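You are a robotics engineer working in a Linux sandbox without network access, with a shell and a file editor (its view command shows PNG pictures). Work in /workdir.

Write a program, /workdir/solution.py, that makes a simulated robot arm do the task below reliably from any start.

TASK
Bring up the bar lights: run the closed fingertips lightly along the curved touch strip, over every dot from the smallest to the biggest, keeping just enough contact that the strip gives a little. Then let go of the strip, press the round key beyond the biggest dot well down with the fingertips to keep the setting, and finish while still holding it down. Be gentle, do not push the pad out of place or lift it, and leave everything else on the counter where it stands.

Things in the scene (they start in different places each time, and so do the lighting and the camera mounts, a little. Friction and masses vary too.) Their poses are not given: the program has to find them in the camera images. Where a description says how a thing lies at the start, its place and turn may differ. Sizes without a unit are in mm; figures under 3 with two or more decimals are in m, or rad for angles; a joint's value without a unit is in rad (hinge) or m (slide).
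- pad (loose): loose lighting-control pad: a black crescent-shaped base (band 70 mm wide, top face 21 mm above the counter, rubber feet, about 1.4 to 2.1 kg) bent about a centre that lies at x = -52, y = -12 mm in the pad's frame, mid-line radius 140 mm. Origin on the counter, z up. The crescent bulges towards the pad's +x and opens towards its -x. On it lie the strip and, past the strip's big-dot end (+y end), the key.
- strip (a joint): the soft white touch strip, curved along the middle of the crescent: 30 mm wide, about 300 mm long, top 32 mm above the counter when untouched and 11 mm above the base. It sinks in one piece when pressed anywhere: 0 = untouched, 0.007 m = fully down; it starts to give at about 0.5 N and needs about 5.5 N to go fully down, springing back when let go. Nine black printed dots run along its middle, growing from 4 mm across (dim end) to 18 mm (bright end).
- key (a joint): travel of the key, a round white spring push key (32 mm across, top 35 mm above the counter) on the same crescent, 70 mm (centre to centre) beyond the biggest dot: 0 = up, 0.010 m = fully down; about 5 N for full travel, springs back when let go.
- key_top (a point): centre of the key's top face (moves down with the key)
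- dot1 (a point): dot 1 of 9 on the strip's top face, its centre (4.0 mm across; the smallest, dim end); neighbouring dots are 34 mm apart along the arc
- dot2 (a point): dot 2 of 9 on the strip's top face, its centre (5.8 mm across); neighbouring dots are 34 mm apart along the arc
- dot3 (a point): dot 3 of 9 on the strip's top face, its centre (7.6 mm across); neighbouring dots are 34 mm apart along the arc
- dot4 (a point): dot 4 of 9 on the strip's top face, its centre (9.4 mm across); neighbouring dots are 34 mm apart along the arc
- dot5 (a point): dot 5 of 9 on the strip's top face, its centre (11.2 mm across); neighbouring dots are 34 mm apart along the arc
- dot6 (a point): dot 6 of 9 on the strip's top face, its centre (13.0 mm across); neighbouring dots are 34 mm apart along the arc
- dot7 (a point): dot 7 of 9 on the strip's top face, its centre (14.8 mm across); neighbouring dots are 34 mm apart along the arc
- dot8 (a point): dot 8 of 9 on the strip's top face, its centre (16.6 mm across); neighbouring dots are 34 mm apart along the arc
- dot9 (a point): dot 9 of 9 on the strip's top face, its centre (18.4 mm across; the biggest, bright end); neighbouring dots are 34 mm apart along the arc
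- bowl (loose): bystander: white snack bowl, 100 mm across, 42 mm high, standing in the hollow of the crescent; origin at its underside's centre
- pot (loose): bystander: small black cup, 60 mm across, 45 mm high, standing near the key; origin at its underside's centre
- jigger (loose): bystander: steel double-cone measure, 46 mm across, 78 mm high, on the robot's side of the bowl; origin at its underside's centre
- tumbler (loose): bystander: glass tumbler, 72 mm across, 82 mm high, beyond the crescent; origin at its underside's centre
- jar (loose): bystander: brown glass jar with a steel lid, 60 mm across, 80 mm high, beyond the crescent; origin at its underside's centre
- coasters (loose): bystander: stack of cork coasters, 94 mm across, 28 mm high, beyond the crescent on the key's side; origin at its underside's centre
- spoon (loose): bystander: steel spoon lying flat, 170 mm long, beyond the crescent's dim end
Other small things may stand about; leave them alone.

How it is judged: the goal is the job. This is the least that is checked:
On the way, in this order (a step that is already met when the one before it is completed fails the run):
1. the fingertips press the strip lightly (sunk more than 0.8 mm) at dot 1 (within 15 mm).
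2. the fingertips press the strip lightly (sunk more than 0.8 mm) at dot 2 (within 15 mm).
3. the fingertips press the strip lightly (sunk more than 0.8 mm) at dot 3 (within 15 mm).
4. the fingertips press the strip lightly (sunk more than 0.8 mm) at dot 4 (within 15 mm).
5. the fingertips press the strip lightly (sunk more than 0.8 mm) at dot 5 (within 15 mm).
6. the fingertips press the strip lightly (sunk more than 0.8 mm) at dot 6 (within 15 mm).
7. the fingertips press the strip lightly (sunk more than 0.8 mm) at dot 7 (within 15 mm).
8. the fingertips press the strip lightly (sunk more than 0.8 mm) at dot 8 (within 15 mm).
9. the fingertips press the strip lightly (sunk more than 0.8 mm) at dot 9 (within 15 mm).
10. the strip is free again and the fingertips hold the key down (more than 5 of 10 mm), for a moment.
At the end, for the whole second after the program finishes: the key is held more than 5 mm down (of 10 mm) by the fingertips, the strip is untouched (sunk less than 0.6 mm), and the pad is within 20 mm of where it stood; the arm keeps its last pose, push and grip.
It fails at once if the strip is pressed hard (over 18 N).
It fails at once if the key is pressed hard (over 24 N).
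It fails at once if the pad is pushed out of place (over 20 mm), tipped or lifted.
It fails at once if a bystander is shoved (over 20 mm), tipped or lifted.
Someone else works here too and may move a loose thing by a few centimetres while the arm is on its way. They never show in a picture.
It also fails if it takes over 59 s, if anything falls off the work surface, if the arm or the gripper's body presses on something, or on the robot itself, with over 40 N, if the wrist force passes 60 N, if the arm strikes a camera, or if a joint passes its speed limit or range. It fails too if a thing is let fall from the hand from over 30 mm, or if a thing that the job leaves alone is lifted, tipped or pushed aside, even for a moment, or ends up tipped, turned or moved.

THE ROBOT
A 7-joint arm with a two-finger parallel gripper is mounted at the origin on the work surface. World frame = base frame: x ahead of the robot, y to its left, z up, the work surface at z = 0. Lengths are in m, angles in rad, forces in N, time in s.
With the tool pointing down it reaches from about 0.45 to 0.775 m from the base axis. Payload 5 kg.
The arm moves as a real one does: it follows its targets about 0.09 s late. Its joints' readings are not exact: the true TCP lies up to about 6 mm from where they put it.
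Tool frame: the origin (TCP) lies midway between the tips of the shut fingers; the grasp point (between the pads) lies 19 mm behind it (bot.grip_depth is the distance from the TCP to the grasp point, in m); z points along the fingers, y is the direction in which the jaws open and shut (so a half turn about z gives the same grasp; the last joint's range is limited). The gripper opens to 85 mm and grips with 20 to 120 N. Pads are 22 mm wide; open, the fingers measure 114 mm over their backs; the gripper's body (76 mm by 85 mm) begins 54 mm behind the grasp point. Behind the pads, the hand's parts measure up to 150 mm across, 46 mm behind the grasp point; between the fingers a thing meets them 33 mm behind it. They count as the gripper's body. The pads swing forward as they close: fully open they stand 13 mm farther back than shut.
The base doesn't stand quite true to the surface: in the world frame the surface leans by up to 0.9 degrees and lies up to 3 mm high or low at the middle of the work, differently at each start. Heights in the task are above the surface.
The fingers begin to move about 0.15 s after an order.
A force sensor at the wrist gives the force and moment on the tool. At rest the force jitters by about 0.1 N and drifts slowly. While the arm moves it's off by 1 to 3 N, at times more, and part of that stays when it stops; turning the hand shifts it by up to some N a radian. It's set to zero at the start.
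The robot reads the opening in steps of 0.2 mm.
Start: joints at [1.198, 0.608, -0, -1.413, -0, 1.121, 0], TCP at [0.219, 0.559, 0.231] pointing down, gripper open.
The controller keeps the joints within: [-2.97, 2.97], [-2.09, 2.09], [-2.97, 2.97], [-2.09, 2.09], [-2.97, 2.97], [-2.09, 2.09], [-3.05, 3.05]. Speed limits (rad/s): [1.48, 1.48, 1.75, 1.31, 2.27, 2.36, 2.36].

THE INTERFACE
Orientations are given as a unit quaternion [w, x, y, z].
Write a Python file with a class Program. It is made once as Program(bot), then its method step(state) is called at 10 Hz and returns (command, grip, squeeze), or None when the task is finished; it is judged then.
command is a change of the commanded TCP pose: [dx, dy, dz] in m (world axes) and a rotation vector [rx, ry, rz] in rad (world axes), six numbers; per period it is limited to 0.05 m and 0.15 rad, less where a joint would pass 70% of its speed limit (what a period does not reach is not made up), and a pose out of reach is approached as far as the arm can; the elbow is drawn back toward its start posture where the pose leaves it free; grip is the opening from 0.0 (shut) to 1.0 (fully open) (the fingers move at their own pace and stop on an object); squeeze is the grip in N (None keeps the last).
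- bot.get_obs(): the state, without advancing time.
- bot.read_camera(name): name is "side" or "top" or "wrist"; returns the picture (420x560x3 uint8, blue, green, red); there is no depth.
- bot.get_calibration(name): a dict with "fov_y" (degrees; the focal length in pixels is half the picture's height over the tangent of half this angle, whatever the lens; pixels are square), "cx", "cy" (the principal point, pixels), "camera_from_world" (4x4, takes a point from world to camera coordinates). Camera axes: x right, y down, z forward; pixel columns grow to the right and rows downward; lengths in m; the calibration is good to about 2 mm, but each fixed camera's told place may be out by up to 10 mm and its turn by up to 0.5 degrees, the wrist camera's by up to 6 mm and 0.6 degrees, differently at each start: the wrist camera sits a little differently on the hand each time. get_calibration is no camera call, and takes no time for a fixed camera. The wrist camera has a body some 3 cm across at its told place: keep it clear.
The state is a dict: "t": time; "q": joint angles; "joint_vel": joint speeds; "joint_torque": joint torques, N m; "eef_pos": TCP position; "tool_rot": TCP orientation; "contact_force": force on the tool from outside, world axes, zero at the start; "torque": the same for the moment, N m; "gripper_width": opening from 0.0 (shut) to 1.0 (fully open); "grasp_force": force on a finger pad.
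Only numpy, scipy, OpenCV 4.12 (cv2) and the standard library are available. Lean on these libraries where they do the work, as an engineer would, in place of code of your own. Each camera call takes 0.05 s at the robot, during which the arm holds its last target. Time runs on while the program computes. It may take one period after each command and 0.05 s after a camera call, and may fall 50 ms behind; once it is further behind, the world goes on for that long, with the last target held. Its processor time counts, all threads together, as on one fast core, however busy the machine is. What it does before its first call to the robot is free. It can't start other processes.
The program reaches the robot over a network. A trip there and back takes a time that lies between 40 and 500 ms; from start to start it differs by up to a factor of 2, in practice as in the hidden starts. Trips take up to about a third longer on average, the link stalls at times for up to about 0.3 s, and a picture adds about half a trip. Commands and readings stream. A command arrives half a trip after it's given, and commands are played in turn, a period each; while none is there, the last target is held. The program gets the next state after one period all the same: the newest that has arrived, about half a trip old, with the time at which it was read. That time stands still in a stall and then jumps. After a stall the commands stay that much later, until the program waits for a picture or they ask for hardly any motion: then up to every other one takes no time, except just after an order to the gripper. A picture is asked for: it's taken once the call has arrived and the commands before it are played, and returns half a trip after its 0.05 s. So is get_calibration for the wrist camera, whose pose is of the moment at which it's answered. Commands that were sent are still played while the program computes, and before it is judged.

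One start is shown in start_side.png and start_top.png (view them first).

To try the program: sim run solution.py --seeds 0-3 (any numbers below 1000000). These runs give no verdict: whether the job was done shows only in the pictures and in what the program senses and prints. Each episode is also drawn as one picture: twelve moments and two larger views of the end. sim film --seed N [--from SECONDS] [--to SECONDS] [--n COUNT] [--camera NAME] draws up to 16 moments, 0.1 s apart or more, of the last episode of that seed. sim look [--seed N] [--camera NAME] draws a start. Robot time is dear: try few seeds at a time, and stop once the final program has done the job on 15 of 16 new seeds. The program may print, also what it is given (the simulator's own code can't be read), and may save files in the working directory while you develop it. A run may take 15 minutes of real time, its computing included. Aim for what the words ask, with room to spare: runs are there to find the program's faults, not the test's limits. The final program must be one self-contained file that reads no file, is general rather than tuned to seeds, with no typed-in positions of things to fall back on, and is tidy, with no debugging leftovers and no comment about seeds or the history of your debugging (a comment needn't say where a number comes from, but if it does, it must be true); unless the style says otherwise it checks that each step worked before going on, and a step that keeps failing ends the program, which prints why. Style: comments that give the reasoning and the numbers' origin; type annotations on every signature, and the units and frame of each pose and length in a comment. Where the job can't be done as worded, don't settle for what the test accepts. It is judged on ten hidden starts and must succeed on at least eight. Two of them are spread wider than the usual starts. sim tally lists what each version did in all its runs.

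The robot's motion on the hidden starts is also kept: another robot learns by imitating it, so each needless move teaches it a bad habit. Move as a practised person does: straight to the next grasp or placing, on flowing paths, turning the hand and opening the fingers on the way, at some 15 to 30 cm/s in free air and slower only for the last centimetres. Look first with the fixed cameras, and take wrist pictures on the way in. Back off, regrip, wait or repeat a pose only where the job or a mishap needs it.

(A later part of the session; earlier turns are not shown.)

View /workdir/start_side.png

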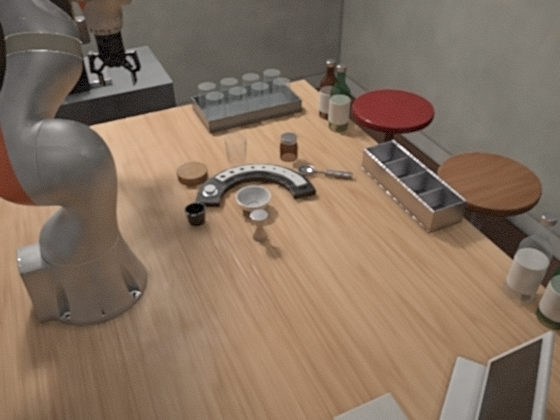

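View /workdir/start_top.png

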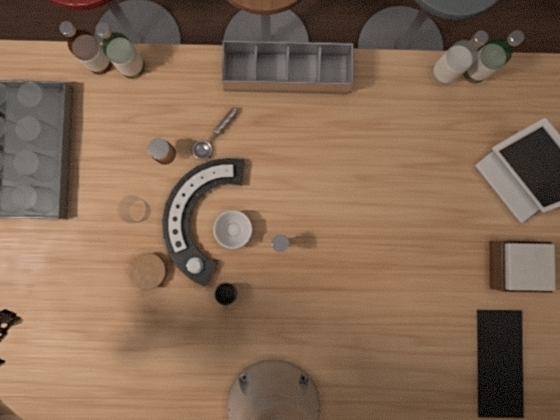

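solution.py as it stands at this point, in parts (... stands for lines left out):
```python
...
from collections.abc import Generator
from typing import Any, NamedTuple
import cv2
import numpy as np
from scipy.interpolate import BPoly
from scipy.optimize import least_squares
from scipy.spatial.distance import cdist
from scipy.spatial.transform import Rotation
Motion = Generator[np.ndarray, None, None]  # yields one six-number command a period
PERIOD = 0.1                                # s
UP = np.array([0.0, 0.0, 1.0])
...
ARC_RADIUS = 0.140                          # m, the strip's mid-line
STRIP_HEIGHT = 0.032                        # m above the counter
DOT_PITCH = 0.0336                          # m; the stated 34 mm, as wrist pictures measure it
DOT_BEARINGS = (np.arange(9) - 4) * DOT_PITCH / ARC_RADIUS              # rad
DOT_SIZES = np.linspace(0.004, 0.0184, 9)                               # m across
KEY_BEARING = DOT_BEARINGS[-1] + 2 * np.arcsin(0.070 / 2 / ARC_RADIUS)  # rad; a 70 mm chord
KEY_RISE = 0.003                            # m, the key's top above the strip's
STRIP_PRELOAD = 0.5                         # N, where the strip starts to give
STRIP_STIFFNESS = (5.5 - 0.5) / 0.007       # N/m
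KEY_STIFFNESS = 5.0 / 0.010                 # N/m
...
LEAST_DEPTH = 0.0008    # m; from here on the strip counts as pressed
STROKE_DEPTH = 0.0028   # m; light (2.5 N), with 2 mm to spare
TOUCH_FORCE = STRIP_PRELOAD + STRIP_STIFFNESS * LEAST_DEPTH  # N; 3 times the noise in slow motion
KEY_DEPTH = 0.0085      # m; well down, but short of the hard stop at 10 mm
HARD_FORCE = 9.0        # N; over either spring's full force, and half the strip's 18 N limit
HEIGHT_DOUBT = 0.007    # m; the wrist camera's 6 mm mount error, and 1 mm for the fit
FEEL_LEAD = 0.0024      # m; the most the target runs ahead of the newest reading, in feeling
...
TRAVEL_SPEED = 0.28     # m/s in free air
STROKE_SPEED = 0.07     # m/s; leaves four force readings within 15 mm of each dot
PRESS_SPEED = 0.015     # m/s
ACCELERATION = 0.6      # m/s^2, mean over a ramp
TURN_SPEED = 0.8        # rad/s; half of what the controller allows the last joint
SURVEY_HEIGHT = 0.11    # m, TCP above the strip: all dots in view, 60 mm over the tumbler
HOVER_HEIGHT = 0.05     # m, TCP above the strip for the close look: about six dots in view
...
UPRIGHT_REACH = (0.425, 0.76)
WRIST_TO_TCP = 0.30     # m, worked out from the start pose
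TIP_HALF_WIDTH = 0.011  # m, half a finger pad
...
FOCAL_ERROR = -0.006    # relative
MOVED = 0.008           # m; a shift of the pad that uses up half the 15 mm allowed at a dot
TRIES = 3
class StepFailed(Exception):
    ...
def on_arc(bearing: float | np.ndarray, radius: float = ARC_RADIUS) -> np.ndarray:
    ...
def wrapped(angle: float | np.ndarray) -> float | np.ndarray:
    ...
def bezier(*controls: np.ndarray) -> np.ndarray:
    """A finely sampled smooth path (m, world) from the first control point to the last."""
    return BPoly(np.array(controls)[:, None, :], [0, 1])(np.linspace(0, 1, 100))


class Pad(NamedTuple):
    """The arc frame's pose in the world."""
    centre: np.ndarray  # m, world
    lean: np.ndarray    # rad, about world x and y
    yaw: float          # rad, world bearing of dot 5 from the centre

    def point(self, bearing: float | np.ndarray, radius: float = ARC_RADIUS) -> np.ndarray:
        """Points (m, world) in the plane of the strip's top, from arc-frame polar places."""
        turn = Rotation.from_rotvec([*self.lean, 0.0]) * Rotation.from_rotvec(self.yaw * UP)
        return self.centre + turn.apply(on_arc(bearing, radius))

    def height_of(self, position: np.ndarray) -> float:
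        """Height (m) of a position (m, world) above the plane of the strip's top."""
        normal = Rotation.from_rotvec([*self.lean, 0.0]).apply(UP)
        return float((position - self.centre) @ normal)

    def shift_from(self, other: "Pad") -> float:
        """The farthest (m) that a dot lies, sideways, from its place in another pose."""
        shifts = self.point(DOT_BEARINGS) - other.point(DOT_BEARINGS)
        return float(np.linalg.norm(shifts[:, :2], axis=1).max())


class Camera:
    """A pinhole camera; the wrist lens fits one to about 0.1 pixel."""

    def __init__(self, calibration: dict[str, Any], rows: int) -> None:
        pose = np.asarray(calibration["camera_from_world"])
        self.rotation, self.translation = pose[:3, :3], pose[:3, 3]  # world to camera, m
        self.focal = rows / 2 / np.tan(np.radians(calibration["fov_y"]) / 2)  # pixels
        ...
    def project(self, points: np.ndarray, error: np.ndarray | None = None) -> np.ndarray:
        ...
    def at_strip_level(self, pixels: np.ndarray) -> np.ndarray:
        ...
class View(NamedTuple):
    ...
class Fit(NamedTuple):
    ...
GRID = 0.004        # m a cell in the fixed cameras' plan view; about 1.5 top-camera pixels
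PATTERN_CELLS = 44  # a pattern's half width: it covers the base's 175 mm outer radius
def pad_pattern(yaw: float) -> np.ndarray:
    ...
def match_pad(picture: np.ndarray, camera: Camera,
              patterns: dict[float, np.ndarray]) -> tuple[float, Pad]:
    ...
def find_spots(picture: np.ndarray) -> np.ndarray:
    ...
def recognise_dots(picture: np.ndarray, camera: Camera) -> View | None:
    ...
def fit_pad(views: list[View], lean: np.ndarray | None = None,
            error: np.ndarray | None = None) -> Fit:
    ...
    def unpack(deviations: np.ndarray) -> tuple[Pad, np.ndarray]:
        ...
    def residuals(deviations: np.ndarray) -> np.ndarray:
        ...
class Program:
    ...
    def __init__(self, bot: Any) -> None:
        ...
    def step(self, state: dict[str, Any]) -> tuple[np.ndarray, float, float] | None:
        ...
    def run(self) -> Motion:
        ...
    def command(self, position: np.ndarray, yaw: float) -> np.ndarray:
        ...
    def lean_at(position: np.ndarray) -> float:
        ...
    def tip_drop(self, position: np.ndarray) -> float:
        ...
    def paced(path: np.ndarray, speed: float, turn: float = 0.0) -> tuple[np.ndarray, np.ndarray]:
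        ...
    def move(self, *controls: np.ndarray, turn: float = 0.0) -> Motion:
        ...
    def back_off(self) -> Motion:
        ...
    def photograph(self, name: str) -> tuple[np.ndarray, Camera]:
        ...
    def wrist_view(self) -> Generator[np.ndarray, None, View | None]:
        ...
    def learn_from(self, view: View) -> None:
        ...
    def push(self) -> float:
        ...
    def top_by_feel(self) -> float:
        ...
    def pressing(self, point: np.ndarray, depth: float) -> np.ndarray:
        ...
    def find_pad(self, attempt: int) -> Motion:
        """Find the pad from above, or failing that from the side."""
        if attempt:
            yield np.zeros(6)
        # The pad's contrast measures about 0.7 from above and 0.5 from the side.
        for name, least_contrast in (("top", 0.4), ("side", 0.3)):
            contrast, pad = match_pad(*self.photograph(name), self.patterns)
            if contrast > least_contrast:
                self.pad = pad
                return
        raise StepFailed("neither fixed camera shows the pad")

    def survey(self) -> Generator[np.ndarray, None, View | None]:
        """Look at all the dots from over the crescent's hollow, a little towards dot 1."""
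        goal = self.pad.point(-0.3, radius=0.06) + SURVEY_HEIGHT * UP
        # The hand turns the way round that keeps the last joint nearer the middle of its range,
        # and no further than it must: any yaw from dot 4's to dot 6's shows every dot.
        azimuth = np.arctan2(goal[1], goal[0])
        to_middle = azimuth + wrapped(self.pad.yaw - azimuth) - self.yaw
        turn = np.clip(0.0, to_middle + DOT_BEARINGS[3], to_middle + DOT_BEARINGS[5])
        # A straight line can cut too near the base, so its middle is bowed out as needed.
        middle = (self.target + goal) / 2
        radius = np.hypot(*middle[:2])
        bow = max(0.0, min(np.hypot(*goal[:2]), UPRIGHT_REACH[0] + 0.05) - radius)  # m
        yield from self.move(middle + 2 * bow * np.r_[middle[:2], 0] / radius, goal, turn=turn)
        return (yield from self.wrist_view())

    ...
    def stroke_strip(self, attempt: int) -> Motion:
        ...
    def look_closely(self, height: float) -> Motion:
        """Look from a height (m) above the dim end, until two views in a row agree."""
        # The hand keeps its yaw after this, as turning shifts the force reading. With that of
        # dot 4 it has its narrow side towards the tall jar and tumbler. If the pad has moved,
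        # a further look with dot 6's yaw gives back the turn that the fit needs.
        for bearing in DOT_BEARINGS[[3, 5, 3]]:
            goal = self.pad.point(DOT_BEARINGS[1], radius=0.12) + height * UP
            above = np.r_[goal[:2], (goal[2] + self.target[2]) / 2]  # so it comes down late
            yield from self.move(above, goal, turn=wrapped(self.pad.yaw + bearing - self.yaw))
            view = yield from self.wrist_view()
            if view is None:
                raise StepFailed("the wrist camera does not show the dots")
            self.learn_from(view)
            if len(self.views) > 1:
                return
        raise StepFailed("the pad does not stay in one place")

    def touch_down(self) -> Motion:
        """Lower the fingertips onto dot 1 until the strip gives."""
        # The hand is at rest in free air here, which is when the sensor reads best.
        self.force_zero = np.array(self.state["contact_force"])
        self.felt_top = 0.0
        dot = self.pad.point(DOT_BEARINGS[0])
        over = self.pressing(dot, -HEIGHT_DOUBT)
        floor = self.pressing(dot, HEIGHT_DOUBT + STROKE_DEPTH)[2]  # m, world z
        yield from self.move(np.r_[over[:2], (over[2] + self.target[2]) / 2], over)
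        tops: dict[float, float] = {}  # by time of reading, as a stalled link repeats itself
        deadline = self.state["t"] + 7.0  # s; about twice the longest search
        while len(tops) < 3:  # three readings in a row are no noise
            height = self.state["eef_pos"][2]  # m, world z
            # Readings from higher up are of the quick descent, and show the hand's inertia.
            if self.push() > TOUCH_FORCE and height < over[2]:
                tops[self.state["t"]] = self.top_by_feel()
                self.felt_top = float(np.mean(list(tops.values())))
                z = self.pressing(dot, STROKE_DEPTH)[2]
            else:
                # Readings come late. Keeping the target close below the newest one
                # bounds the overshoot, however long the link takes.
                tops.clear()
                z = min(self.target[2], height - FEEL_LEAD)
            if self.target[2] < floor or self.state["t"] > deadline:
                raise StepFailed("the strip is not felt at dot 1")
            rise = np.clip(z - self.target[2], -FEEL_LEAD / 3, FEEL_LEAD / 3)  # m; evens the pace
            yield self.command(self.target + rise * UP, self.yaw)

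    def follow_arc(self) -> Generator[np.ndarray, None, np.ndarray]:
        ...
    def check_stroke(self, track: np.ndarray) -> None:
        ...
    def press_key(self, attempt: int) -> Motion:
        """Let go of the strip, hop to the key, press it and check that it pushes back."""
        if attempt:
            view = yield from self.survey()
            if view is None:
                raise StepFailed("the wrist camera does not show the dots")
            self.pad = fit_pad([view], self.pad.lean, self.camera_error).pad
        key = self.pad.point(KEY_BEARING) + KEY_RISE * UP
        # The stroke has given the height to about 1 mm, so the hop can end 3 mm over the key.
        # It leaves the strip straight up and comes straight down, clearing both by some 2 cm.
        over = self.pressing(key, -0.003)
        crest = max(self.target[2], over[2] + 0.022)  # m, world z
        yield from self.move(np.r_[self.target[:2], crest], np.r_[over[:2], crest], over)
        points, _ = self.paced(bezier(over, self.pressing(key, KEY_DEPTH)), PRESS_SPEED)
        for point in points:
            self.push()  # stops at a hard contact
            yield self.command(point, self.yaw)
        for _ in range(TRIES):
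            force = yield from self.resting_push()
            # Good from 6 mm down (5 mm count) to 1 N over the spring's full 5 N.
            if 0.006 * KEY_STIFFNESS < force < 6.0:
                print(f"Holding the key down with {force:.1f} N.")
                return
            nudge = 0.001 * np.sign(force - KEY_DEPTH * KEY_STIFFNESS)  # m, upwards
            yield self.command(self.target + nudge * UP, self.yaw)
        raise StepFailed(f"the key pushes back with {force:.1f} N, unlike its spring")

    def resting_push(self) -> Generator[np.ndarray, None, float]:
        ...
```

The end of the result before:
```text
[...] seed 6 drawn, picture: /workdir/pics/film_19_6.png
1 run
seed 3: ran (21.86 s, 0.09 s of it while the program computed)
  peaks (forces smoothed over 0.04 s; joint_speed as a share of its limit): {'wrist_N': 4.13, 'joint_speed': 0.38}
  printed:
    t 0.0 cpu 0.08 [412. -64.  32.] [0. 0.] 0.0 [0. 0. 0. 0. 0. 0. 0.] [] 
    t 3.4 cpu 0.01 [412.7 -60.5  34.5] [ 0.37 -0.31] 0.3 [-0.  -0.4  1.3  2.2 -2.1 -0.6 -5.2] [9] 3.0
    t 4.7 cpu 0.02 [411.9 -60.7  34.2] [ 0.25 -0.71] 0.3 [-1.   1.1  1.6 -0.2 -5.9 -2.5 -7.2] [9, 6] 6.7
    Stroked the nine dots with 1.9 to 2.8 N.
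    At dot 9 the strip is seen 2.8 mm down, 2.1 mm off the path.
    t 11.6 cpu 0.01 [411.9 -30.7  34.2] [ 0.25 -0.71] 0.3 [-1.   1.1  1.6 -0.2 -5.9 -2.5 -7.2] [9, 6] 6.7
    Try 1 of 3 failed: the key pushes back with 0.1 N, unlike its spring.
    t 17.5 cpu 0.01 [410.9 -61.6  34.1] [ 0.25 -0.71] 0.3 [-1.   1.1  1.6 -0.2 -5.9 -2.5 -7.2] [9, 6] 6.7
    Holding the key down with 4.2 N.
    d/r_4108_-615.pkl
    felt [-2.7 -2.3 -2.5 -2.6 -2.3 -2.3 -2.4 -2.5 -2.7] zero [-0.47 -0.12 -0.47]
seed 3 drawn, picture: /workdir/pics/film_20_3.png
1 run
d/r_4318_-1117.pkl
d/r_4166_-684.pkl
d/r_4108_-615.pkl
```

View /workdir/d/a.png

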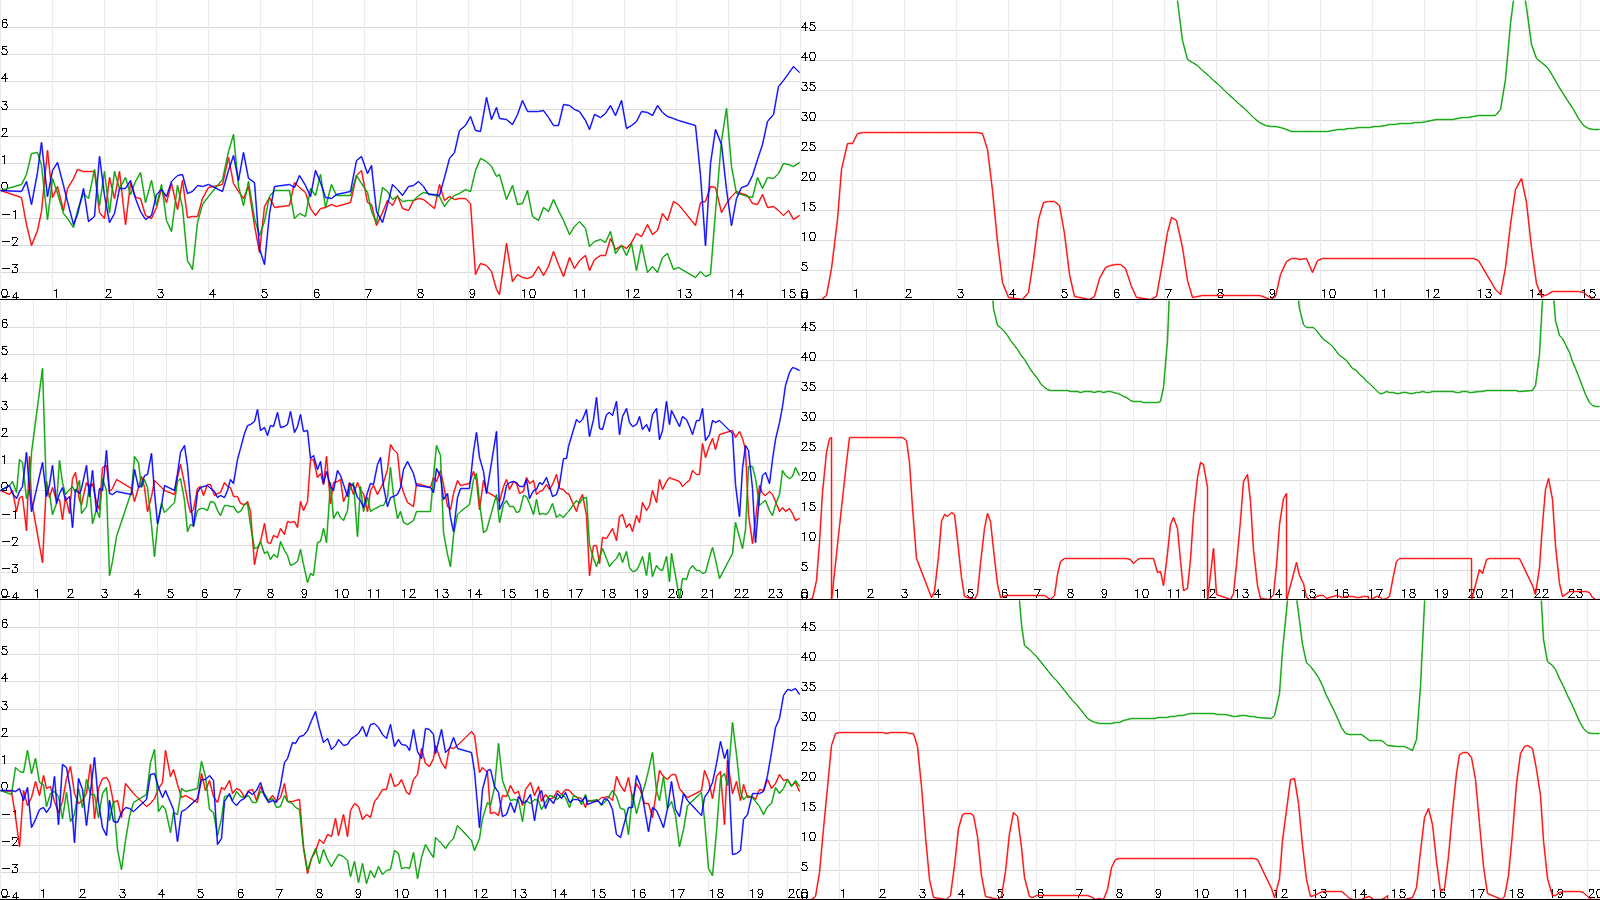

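```bash
cd /workdir; python3 - <<'E'
s=open('solution.py').read()
def rep(a,b):
    global s
    assert s.count(a)==1,a
    s=s.replace(a,b)
i=s.index("        # The hand turns the way round"); j=s.index("        # A straight line can cut")
s=s[:i]+'''        # The hand turns to dot 6's yaw, which leaves half a radian to turn before the close look.
        # It goes the way round that keeps the last joint nearer the middle of its range.
        azimuth = np.arctan2(goal[1], goal[0])  # rad, world
        turn = azimuth + wrapped(self.pad.yaw + DOT_BEARINGS[5] - azimuth) - self.yaw
'''+s[j:]
rep('''                return
            nudge =''','''                return
            if force < TOUCH_FORCE:
                raise StepFailed("the fingertips missed the key")
            nudge =''')
rep('''        if attempt:
            yield np.zeros(6)
''','''        if attempt:
            yield np.zeros(6)  # a pad that someone is sliding may show better a moment later
''')
rep("        # The pad's contrast measures about 0.7 from above and 0.5 from the side.\n","        # The pad's contrast measures about 0.7 from above and 0.5 from the side;\n        # that of the other things, 0.25 at most.\n")
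rep('''    """A pinhole camera; the wrist lens fits one to about 0.1 pixel."""''','''    """A pinhole camera; the wrist lens fits that model to about 0.1 pixel."""''')
rep("SURVEY_HEIGHT * UP\n","SURVEY_HEIGHT * UP  # m, world\n")
rep("radius=0.12) + height * UP\n","radius=0.12) + height * UP  # m, world\n")
rep('"""Look from a height (m) above the dim end, until two views in a row agree."""','"""Look from a height (m) just inside the dim end, until two views in a row agree."""')
rep("dot = self.pad.point(DOT_BEARINGS[0])\n","dot = self.pad.point(DOT_BEARINGS[0])  # m, world\n")
rep("+ KEY_RISE * UP\n","+ KEY_RISE * UP  # m, world\n")
rep("clearing both by some 2 cm","rising some 2 cm between them")
open('solution.py','w').write(s)
E
awk 'length>101' solution.py; sed -n 25,75p solution.py; sed -n 255,440p solution.py; sim run solution.py --seeds 100-107
```

```text
        """Go through free air along a curve (control points in m, world), turning (rad) meanwhile."""
        """The downward force (N) once the hand has reached its target: a median of three readings."""
from scipy.spatial.transform import Rotation

Motion = Generator[np.ndarray, None, None]  # yields one six-number command a period
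PERIOD = 0.1                                # s
UP = np.array([0.0, 0.0, 1.0])

# The pad (arc frame), from the task's description unless noted.
ARC_RADIUS = 0.140                          # m, the strip's mid-line
STRIP_HEIGHT = 0.032                        # m above the counter
DOT_PITCH = 0.0336                          # m; the stated 34 mm, as wrist pictures measure it
DOT_BEARINGS = (np.arange(9) - 4) * DOT_PITCH / ARC_RADIUS              # rad
DOT_SIZES = np.linspace(0.004, 0.0184, 9)                               # m across
KEY_BEARING = DOT_BEARINGS[-1] + 2 * np.arcsin(0.070 / 2 / ARC_RADIUS)  # rad; a 70 mm chord
KEY_RISE = 0.003                            # m, the key's top above the strip's
STRIP_PRELOAD = 0.5                         # N, where the strip starts to give
STRIP_STIFFNESS = (5.5 - 0.5) / 0.007       # N/m
KEY_STIFFNESS = 5.0 / 0.010                 # N/m

# Contact.
LEAST_DEPTH = 0.0008    # m; from here on the strip counts as pressed
STROKE_DEPTH = 0.0028   # m; light (2.5 N), with 2 mm to spare
TOUCH_FORCE = STRIP_PRELOAD + STRIP_STIFFNESS * LEAST_DEPTH  # N; 3 times the noise in slow motion
KEY_DEPTH = 0.0085      # m; well down, but short of the hard stop at 10 mm
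HARD_FORCE = 9.0        # N; over either spring's full force, and half the strip's 18 N limit
HEIGHT_DOUBT = 0.007    # m; the wrist camera's 6 mm mount error, and 1 mm for the fit
FEEL_LEAD = 0.0024      # m; the most the target runs ahead of the newest reading, in feeling

# Motion.
TRAVEL_SPEED = 0.28     # m/s in free air
STROKE_SPEED = 0.07     # m/s; leaves four force readings within 15 mm of each dot
PRESS_SPEED = 0.015     # m/s
ACCELERATION = 0.6      # m/s^2, mean over a ramp
TURN_SPEED = 0.8        # rad/s; half of what the controller allows the last joint
SURVEY_HEIGHT = 0.11    # m, TCP above the strip: all dots in view, 60 mm over the tumbler
HOVER_HEIGHT = 0.05     # m, TCP above the strip for the close look: about six dots in view
# Radii (m) between which the hand stands upright. Low over the counter the elbow
# meets its stop at about 0.41 m; the stated outer reach is 0.775 m.
UPRIGHT_REACH = (0.425, 0.76)
WRIST_TO_TCP = 0.30     # m, worked out from the start pose
TIP_HALF_WIDTH = 0.011  # m, half a finger pad

# Fits to pictures of the pad from seven poses make the wrist lens this much shorter than told.
FOCAL_ERROR = -0.006    # relative
MOVED = 0.008           # m; a shift of the pad that uses up half the 15 mm allowed at a dot
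TRIES = 3


class StepFailed(Exception):
    """A step's check did not pass; the message says why."""


            error: np.ndarray | None = None) -> Fit:
    """The pad's pose and the wrist camera's error (see Camera.project) that explain the views.

    Given the lean (rad) and error of an earlier fit, it finds only place and yaw anew.
    """
    rough = views[-1].rough
    # Unknowns: centre (m), yaw, lean (rad), camera error. What the views leave open stays
    # near its expected value; the spreads are about half the task's stated bounds, 0.5%
    # for the focal length, and 1 where nothing is expected.
    expected = np.r_[rough.centre, rough.yaw, np.zeros(8), FOCAL_ERROR]
    spread = np.r_[1, 1, 0.004, 1, [0.008] * 2, [0.003] * 3, [0.005] * 3, 0.005]
    count = len(expected)
    if error is not None:
        expected[4:], spread[2], count = np.r_[lean, error], 1, 4

    def unpack(deviations: np.ndarray) -> tuple[Pad, np.ndarray]:
        values = expected.copy()
        values[:count] += deviations * spread[:count]
        return Pad(values[:3], values[4:6], values[3]), values[6:]

    def residuals(deviations: np.ndarray) -> np.ndarray:
        pad, camera_error = unpack(deviations)
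        misses = [view.camera.project(pad.point(DOT_BEARINGS[view.dots]), camera_error)
                  - view.pixels for view in views]
        return np.r_[np.concatenate(misses).ravel() / 0.2, deviations]  # dots good to 0.2 pixel

    solution = least_squares(residuals, np.zeros(count), method="lm", ftol=1e-4)
    return Fit(*unpack(solution.x), 2 * solution.cost)


# ---------------------------------------------------------------- the job

class Program:
    """Runs the job as a generator that gives one command a period."""

    def __init__(self, bot: Any) -> None:
        self.bot = bot
        self.patterns = {yaw: pad_pattern(yaw) for yaw in np.radians(np.arange(-180, 180, 4))}
        self.state: dict[str, Any] = bot.get_obs()
        # Commands are increments, so the commanded pose (m and rad, world) is kept here.
        self.target = np.array(self.state["eef_pos"], dtype=float)
        self.attitude = Rotation.from_quat(self.state["tool_rot"], scalar_first=True)
        tool_x = self.attitude.apply([1.0, 0.0, 0.0])
        self.yaw = float(np.arctan2(tool_x[1], tool_x[0]))
        self.pad: Pad | None = None
        self.views: list[View] = []      # taken since the pad last moved
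        self.camera_error = np.zeros(7)  # see Camera.project
        self.force_zero = np.zeros(3)    # N, world axes: the reading in free air
        self.felt_top = 0.0              # m, the strip's top as felt, above its top as seen
        self.job = self.run()

    def step(self, state: dict[str, Any]) -> tuple[np.ndarray, float, float] | None:
        """The next command; the fingers shut on the way in and stay shut, at a modest 40 N."""
        self.state = state
        command = next(self.job, None)
        return None if command is None else (command, 0.0, 40.0)

    def run(self) -> Motion:
        """Take the stages in turn; one that keeps failing ends the program."""
        for stage in (self.find_pad, self.stroke_strip, self.press_key):
            for attempt in range(TRIES):
                try:
                    yield from stage(attempt)
                    break
                except StepFailed as failure:
                    print(f"Try {attempt + 1} of {TRIES} failed: {failure}.")
                    yield from self.back_off()
            else:
                print("Giving up: the job is not done.")
                return

    # ---- moving

    def command(self, position: np.ndarray, yaw: float) -> np.ndarray:
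        """The increment that takes the target to this position (m, world) and yaw (rad)."""
        # Outside the upright reach the hand leans just enough to keep the wrist inside it.
        radius = np.hypot(*position[:2])
        lean = Rotation.from_rotvec(self.lean_at(position) * np.cross(position, UP) / radius)
        attitude = lean * Rotation.from_euler("xz", [np.pi, yaw])
        increment = np.r_[position - self.target, (attitude * self.attitude.inv()).as_rotvec()]
        self.target, self.attitude, self.yaw = position, attitude, yaw
        return increment

    @staticmethod
    def lean_at(position: np.ndarray) -> float:
        """How far (rad) the fingers point outwards from the base with the TCP here (m, world)."""
        radius = np.hypot(*position[:2])
        return float(np.arcsin((radius - np.clip(radius, *UPRIGHT_REACH)) / WRIST_TO_TCP))

    def tip_drop(self, position: np.ndarray) -> float:
        """How far (m) the fingertips' lowest edge hangs below a TCP here (m, world)."""
        return TIP_HALF_WIDTH * abs(np.sin(self.lean_at(position)))

    @staticmethod
    def paced(path: np.ndarray, speed: float, turn: float = 0.0) -> tuple[np.ndarray, np.ndarray]:
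        """One point (m, world) a period along a path, eased in and out, and the share done at each.

        speed (m/s) is the most it reaches; it allows time for a turn (rad) of the hand.
        """
        run = np.r_[0, np.cumsum(np.linalg.norm(np.diff(path, axis=0), axis=1))]  # m
        cruise = max(run[-1] / speed, abs(turn) / TURN_SPEED,
                     np.sqrt(run[-1] / ACCELERATION), PERIOD)                     # s
        ramp = max(run[-1] / cruise / ACCELERATION, 2 * PERIOD)                   # s
        times = (np.arange(np.ceil((cruise + ramp) / PERIOD)) + 0.5) * PERIOD
        pace = np.sin(np.pi / 2 * np.minimum(np.minimum(times, times[::-1]) / ramp, 1)) ** 2
        shares = np.cumsum(pace) / pace.sum()
        return np.column_stack([np.interp(shares * run[-1], run, axis) for axis in path.T]), shares

    def move(self, *controls: np.ndarray, turn: float = 0.0) -> Motion:
        """Go through free air along a curve (control points in m, world), turning (rad) meanwhile."""
        start_yaw = self.yaw
        for point, share in zip(*self.paced(bezier(self.target, *controls), TRAVEL_SPEED, turn)):
            yield self.command(point, start_yaw + share * turn)

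    def back_off(self) -> Motion:
        """After a failed check, rise straight up from the pad, if the hand is down there."""
        if self.pad is not None:
            rise = HOVER_HEIGHT - self.pad.height_of(self.target)  # m
            if rise > HOVER_HEIGHT / 2:
                yield from self.move(self.target + rise * UP)

    # ---- sensing

    def photograph(self, name: str) -> tuple[np.ndarray, Camera]:
        """A picture and its camera. Time passes, so the state is read afresh."""
        picture = self.bot.read_camera(name)
        camera = Camera(self.bot.get_calibration(name), len(picture))
        self.state = self.bot.get_obs()
        return picture, camera

    def wrist_view(self) -> Generator[np.ndarray, None, View | None]:
        """The dots as the wrist camera sees them from the end of a free-air move."""
        # The camera's pose is told for a later moment than the picture's, so the arm,
        # which trails its target, must have come to rest for the two to agree.
        for _ in range(2):
            yield np.zeros(6)
        return recognise_dots(*self.photograph("wrist"))

    def learn_from(self, view: View) -> None:
        """Refine the pad's pose with a new view; earlier ones that disagree with it are dropped."""
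        fit = fit_pad([*self.views, view])
        # A second view of a pad at rest adds about 3 to the misfit; a shift of 1 cm, 25 or more.
        if self.views and fit.misfit > fit_pad(self.views).misfit + 14:
            print("The pad has been moved; following it.")
            self.views.clear()
            fit = fit_pad([view])
        self.views.append(view)
        self.pad, self.camera_error = fit.pad, fit.camera_error

    def push(self) -> float:
        """The force (N) with which the fingertips press down; any hard contact fails the step."""
        force = self.state["contact_force"] - self.force_zero
        if np.linalg.norm(force) > HARD_FORCE:
            raise StepFailed(f"the hand met something hard ({np.linalg.norm(force):.1f} N)")
        return float(force[2])

    def top_by_feel(self) -> float:
        """What the newest reading makes felt_top (m): the fingertips' height plus the sinking."""
        tcp = np.asarray(self.state["eef_pos"])
        sunk = (self.push() - STRIP_PRELOAD) / STRIP_STIFFNESS
        return self.pad.height_of(tcp) - self.tip_drop(tcp) + sunk

    def pressing(self, point: np.ndarray, depth: float) -> np.ndarray:
        """The TCP (m, world) for fingertips a depth (m) below a point seen on the pad (m, world)."""
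        return point + (self.felt_top + self.tip_drop(point) - depth) * UP

    # ---- stage 1: the pad

    def find_pad(self, attempt: int) -> Motion:
        """Find the pad from above, or failing that from the side."""
        if attempt:
            yield np.zeros(6)  # a pad that someone is sliding may show better a moment later
        # The pad's contrast measures about 0.7 from above and 0.5 from the side;
        # that of the other things, 0.25 at most.
        for name, least_contrast in (("top", 0.4), ("side", 0.3)):
            contrast, pad = match_pad(*self.photograph(name), self.patterns)
            if contrast > least_contrast:
                self.pad = pad
                return
        raise StepFailed("neither fixed camera shows the pad")

    def survey(self) -> Generator[np.ndarray, None, View | None]:
        """Look at all the dots from over the crescent's hollow, a little towards dot 1."""
        goal = self.pad.point(-0.3, radius=0.06) + SURVEY_HEIGHT * UP  # m, world
        # The hand turns to dot 6's yaw, which leaves half a radian to turn before the close look.
        # It goes the way round that keeps the last joint nearer the middle of its range.
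seed 100: ran (15.08 s, 0.09 s of it while the program computed)
  peaks (forces smoothed over 0.04 s; joint_speed as a share of its limit): {'wrist_N': 4.62, 'joint_speed': 0.36}
  printed:
    Stroked the nine dots with 2.1 to 3.4 N.
    At dot 9 the strip is seen 2.4 mm down, 3.2 mm off the path.
    Holding the key down with 3.6 N.
seed 101: ran (15.65 s, 0.09 s of it while the program computed)
  peaks (forces smoothed over 0.04 s; joint_speed as a share of its limit): {'wrist_N': 4.63, 'joint_speed': 0.47}
  printed:
    Stroked the nine dots with 2.2 to 2.9 N.
    At dot 9 the strip is seen 2.6 mm down, 1.1 mm off the path.
    Holding the key down with 3.5 N.
seed 102: ran (14.97 s, 0.1 s of it while the program computed)
  peaks (forces smoothed over 0.04 s; joint_speed as a share of its limit): {'wrist_N': 4.37, 'joint_speed': 0.4}
  printed:
    Stroked the nine dots with 2.1 to 3.0 N.
    At dot 9 the strip is seen 2.6 mm down, 0.9 mm off the path.
    Holding the key down with 4.2 N.
seed 103: ran (16.73 s, 0.09 s of it while the program computed)
  peaks (forces smoothed over 0.04 s; joint_speed as a share of its limit): {'wrist_N': 5.06, 'joint_speed': 0.5}
  printed:
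    Stroked the nine dots with 1.9 to 2.8 N.
    At dot 9 the strip is seen 3.3 mm down, 2.8 mm off the path.
    Holding the key down with 3.7 N.
seed 104: ran (14.72 s, 0.09 s of it while the program computed)
  peaks (forces smoothed over 0.04 s; joint_speed as a share of its limit): {'wrist_N': 4.4, 'joint_speed': 0.37}
  printed:
    Stroked the nine dots with 2.0 to 3.1 N.
    At dot 9 the strip is seen 2.1 mm down, 1.0 mm off the path.
    Holding the key down with 4.0 N.
seed 105: ran (14.51 s, 0.09 s of it while the program computed)
  peaks (forces smoothed over 0.04 s; joint_speed as a share of its limit): {'wrist_N': 4.19, 'joint_speed': 0.33}
  printed:
    Stroked the nine dots with 2.0 to 2.7 N.
    At dot 9 the strip is seen 2.6 mm down, 0.4 mm off the path.
    Holding the key down with 3.9 N.
seed 106: ran (15.86 s, 0.1 s of it while the program computed)
  peaks (forces smoothed over 0.04 s; joint_speed as a share of its limit): {'wrist_N': 5.02, 'joint_speed': 0.41}
  printed:
    Stroked the nine dots with 2.0 to 2.9 N.
    At dot 9 the strip is seen 3.0 mm down, 2.8 mm off the path.
    Holding the key down with 3.6 N.
seed 107: ran (14.65 s, 0.1 s of it while the program computed)
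  peaks (forces smoothed over 0.04 s; joint_speed as a share of its limit): {'wrist_N': 4.25, 'joint_speed': 0.42}
  printed:
    Stroked the nine dots with 2.1 to 2.8 N.
    At dot 9 the strip is seen 3.4 mm down, 1.4 mm off the path.
    Holding the key down with 4.0 N.
seed 100 drawn, picture: /workdir/pics/film_28_100.png
seed 101 drawn, picture: /workdir/pics/film_28_101.png
seed 102 drawn, picture: /workdir/pics/film_28_102.png
seed 103 drawn, picture: /workdir/pics/film_28_103.png
seed 104 drawn, picture: /workdir/pics/film_28_104.png
seed 105 drawn, picture: /workdir/pics/film_28_105.png
seed 106 drawn, picture: /workdir/pics/film_28_106.png
seed 107 drawn, picture: /workdir/pics/film_28_107.png
8 run
```

```bash
cd /workdir; sim run solution.py --seeds 108-115; sim tally; python3 - <<'E'
import cv2,glob,numpy as np
for name,seeds in (('a',range(100,108)),('b',range(108,116))):
    t=[]
    for s in seeds:
        im=cv2.imread(sorted(glob.glob(f'pics/film_*_{s}.png'))[-1])
        t.append(np.hstack([im[:225,:300],im[450:675,900:],cv2.resize(im[675:,:600],(300,225),interpolation=cv2.INTER_AREA)]))
    cv2.imwrite(f'd/{name}.png',np.vstack([np.hstack(t[i:i+2]) for i in range(0,8,2)]))
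E
```

View /workdir/d/a.png

View /workdir/d/b.png

View /workdir/pics/film_28_103.png

```text
seed 108: ran (14.92 s, 0.1 s of it while the program computed)
  peaks (forces smoothed over 0.04 s; joint_speed as a share of its limit): {'wrist_N': 4.05, 'joint_speed': 0.38}
  printed:
    Stroked the nine dots with 2.1 to 2.9 N.
    At dot 9 the strip is seen 2.1 mm down, 2.4 mm off the path.
    Holding the key down with 3.9 N.
seed 109: ran (15.03 s, 0.09 s of it while the program computed)
  peaks (forces smoothed over 0.04 s; joint_speed as a share of its limit): {'wrist_N': 4.2, 'joint_speed': 0.32}
  printed:
    Stroked the nine dots with 2.4 to 2.9 N.
    At dot 9 the strip is seen 1.9 mm down, 3.0 mm off the path.
    Holding the key down with 3.6 N.
seed 110: ran (15.9 s, 0.09 s of it while the program computed)
  peaks (forces smoothed over 0.04 s; joint_speed as a share of its limit): {'wrist_N': 5.01, 'joint_speed': 0.45}
  printed:
    Stroked the nine dots with 2.0 to 2.8 N.
    At dot 9 the strip is seen 2.9 mm down, 2.5 mm off the path.
    Holding the key down with 3.6 N.
seed 111: ran (15.24 s, 0.1 s of it while the program computed)
  peaks (forces smoothed over 0.04 s; joint_speed as a share of its limit): {'wrist_N': 4.35, 'joint_speed': 0.4}
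  printed:
    Stroked the nine dots with 2.1 to 2.7 N.
    At dot 9 the strip is seen 3.2 mm down, 1.1 mm off the path.
    Holding the key down with 4.0 N.
seed 112: ran (14.77 s, 0.09 s of it while the program computed)
  peaks (forces smoothed over 0.04 s; joint_speed as a share of its limit): {'wrist_N': 4.46, 'joint_speed': 0.39}
  printed:
    Stroked the nine dots with 2.2 to 3.0 N.
    At dot 9 the strip is seen 2.4 mm down, 0.8 mm off the path.
    Holding the key down with 3.8 N.
seed 113: ran (14.85 s, 0.1 s of it while the program computed)
  peaks (forces smoothed over 0.04 s; joint_speed as a share of its limit): {'wrist_N': 4.65, 'joint_speed': 0.47}
  printed:
    Stroked the nine dots with 2.1 to 3.2 N.
    At dot 9 the strip is seen 2.8 mm down, 2.4 mm off the path.
    Holding the key down with 3.9 N.
seed 114: ran (15.0 s, 0.09 s of it while the program computed)
  peaks (forces smoothed over 0.04 s; joint_speed as a share of its limit): {'wrist_N': 4.21, 'joint_speed': 0.41}
  printed:
    Stroked the nine dots with 1.9 to 2.6 N.
    At dot 9 the strip is seen 3.7 mm down, 2.0 mm off the path.
    Holding the key down with 3.6 N.
seed 115: ran (14.8 s, 0.1 s of it while the program computed)
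  peaks (forces smoothed over 0.04 s; joint_speed as a share of its limit): {'wrist_N': 4.21, 'joint_speed': 0.49}
  printed:
    Stroked the nine dots with 2.0 to 2.5 N.
    At dot 9 the strip is seen 3.5 mm down, 3.2 mm off the path.
    Holding the key down with 4.5 N.
seed 108 drawn, picture: /workdir/pics/film_36_108.png
seed 109 drawn, picture: /workdir/pics/film_36_109.png
seed 110 drawn, picture: /workdir/pics/film_36_110.png
seed 111 drawn, picture: /workdir/pics/film_36_111.png
seed 112 drawn, picture: /workdir/pics/film_36_112.png
seed 113 drawn, picture: /workdir/pics/film_36_113.png
seed 114 drawn, picture: /workdir/pics/film_36_114.png
seed 115 drawn, picture: /workdir/pics/film_36_115.png
8 run
version 1, probe.py: 6 runs, on seeds 0-5; peak wrist force 0 N, highest fall 0 mm, largest shift of a thing to be left alone 0 mm
version 2, probe2.py: 3 runs, on seeds 0-2; peak wrist force 14 N, highest fall 0 mm, largest shift of a thing to be left alone 0 mm
version 3, dbg.py: 4 runs, on seeds 0-3; peak wrist force 5 N, highest fall 0 mm, largest shift of a thing to be left alone 0 mm
version 4, dbg.py: 4 runs, on seeds 4-7; peak wrist force 5 N, highest fall 0 mm, largest shift of a thing to be left alone 0 mm
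version 5, fA.py: 1 runs, on seeds 2; peak wrist force 4 N, highest fall 0 mm, largest shift of a thing to be left alone 0 mm
version 6, fB.py: 1 runs, on seeds 6; peak wrist force 5 N, highest fall 0 mm, largest shift of a thing to be left alone 0 mm
version 7, fC.py: 1 runs, on seeds 3; peak wrist force 4 N, highest fall 0 mm, largest shift of a thing to be left alone 0 mm
version 8, solution.py as it stands: 16 runs, on seeds 100-115; peak wrist force 5 N, highest fall 0 mm, largest shift of a thing to be left alone 0 mm
```

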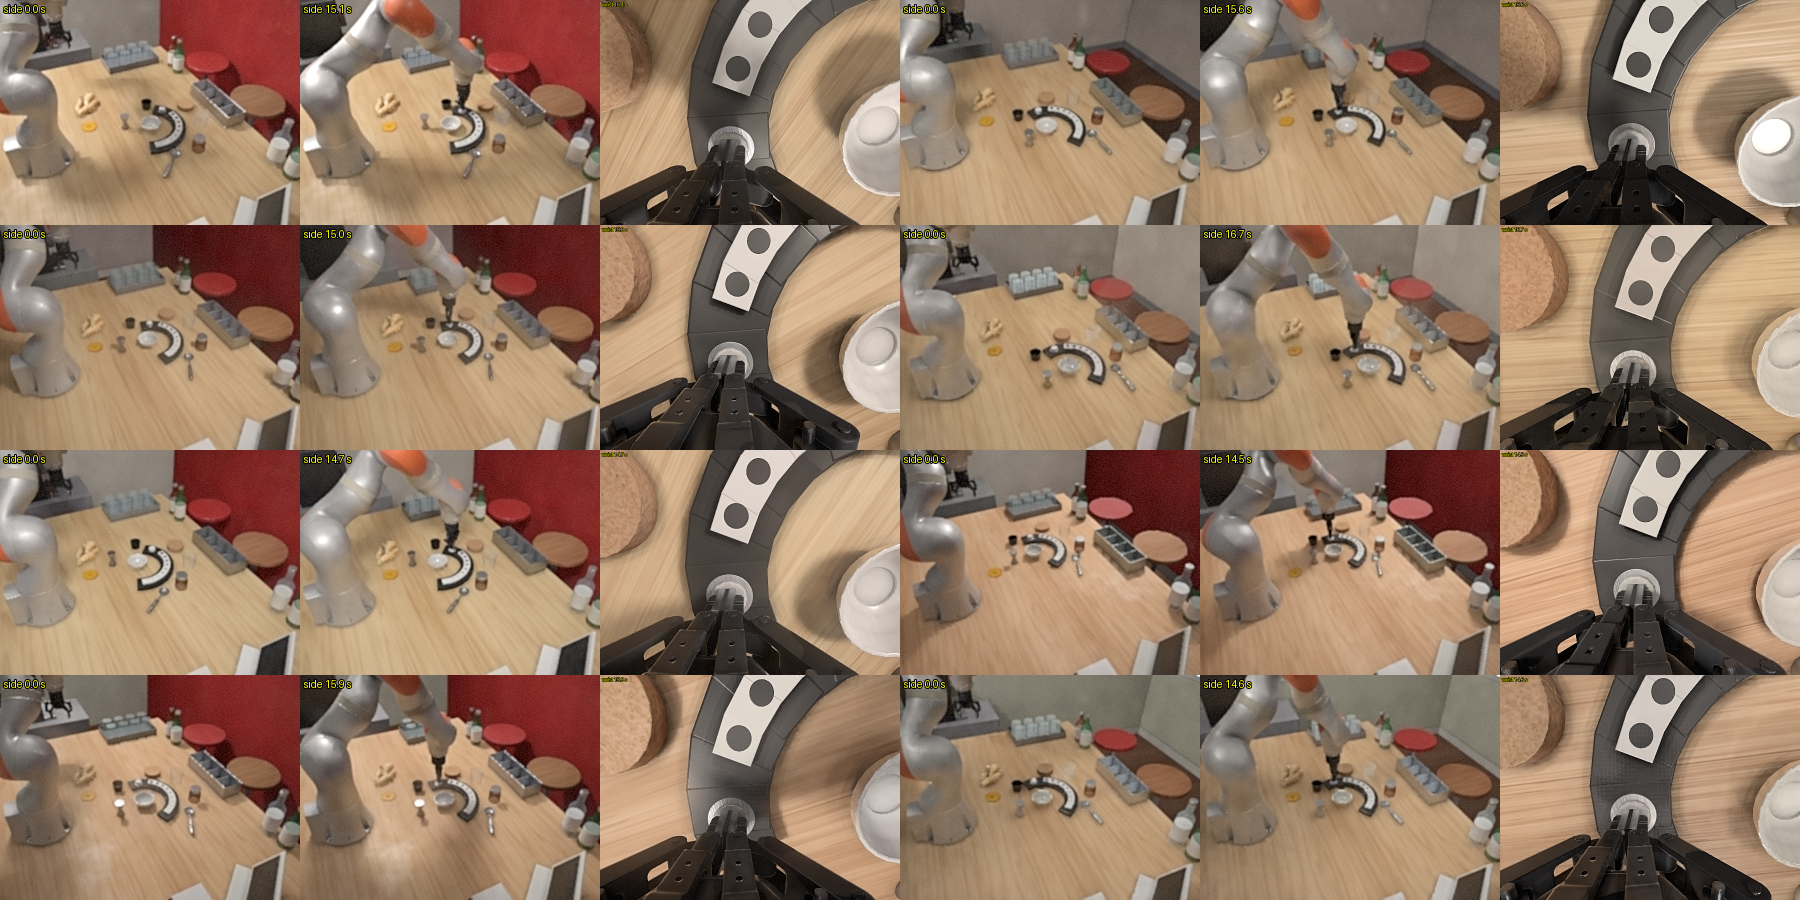

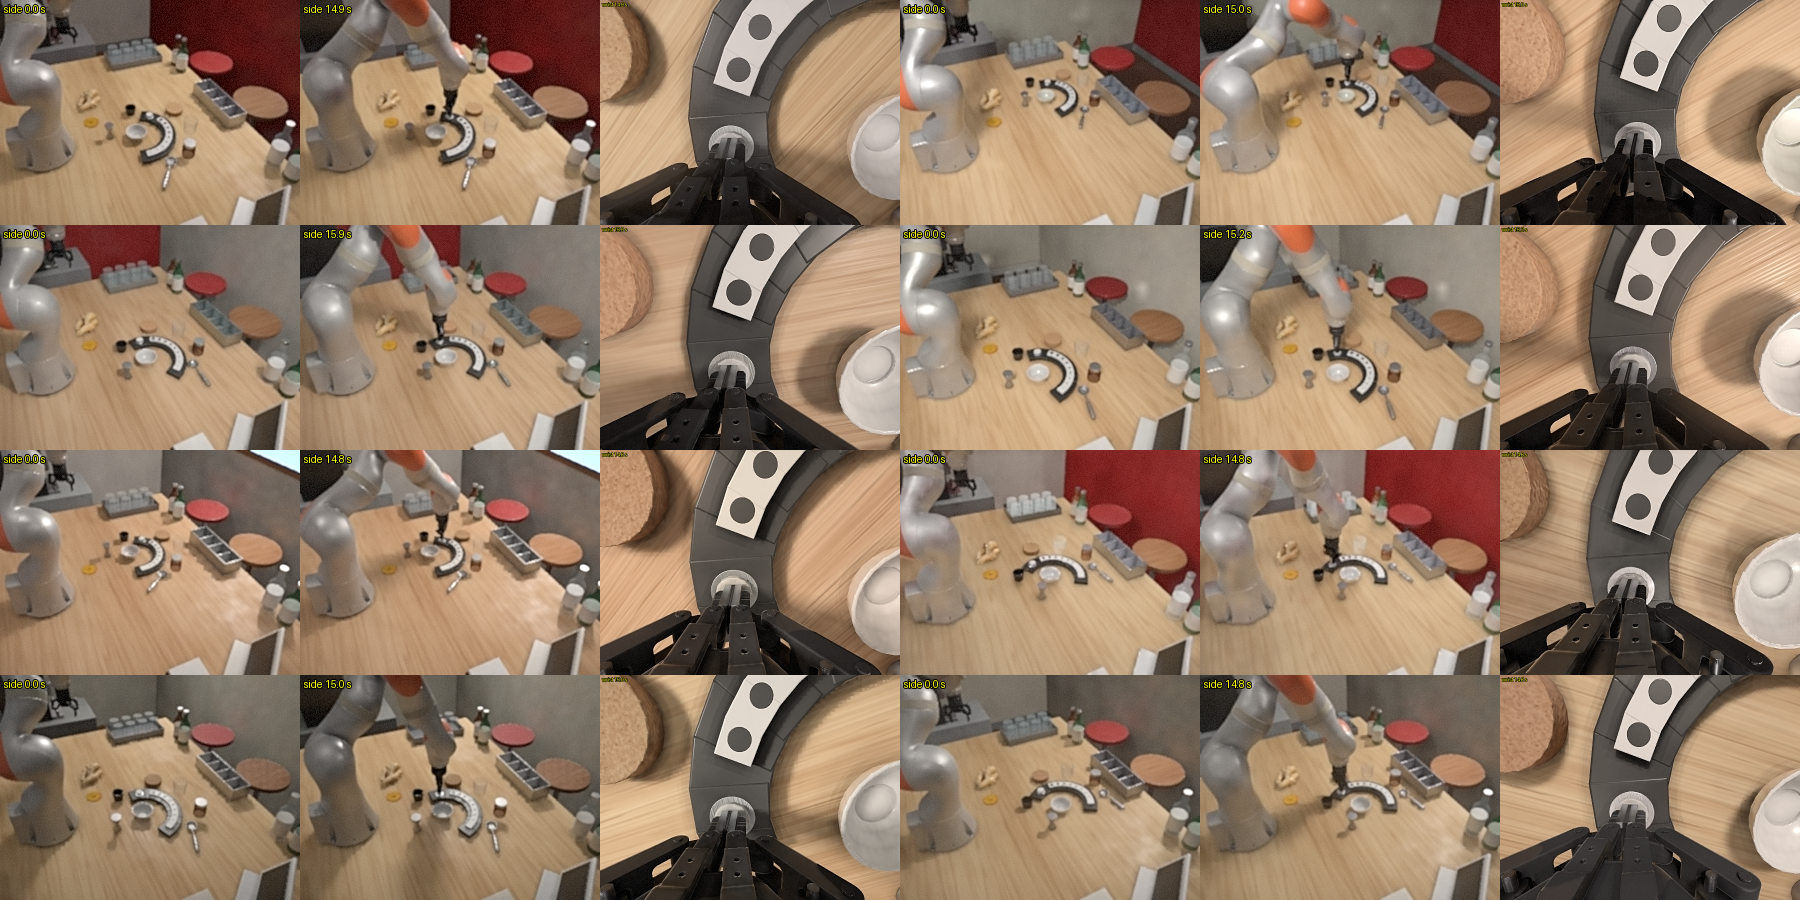

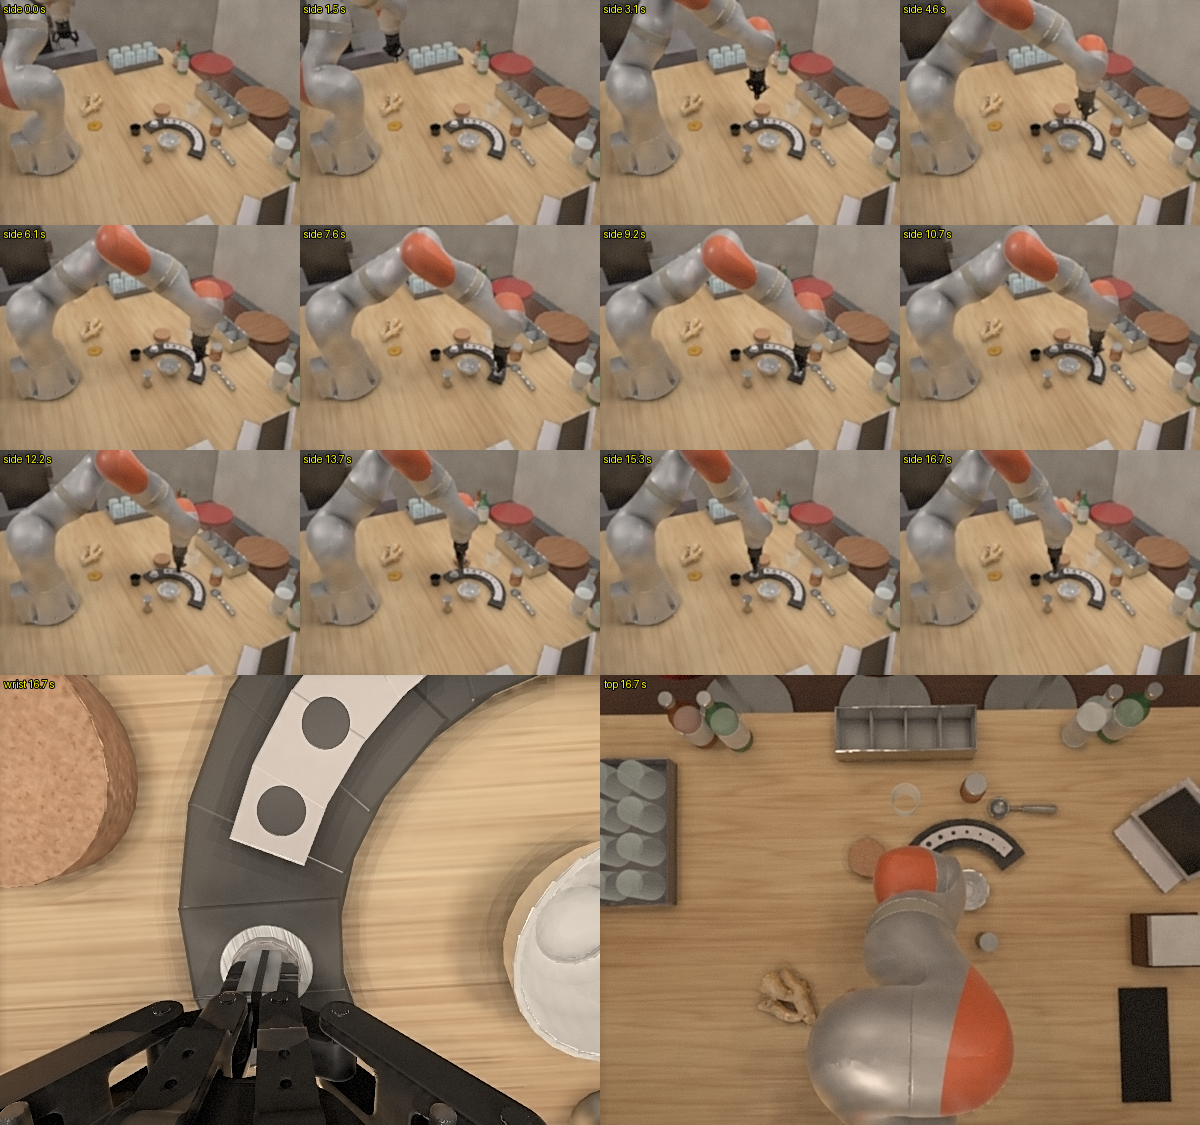

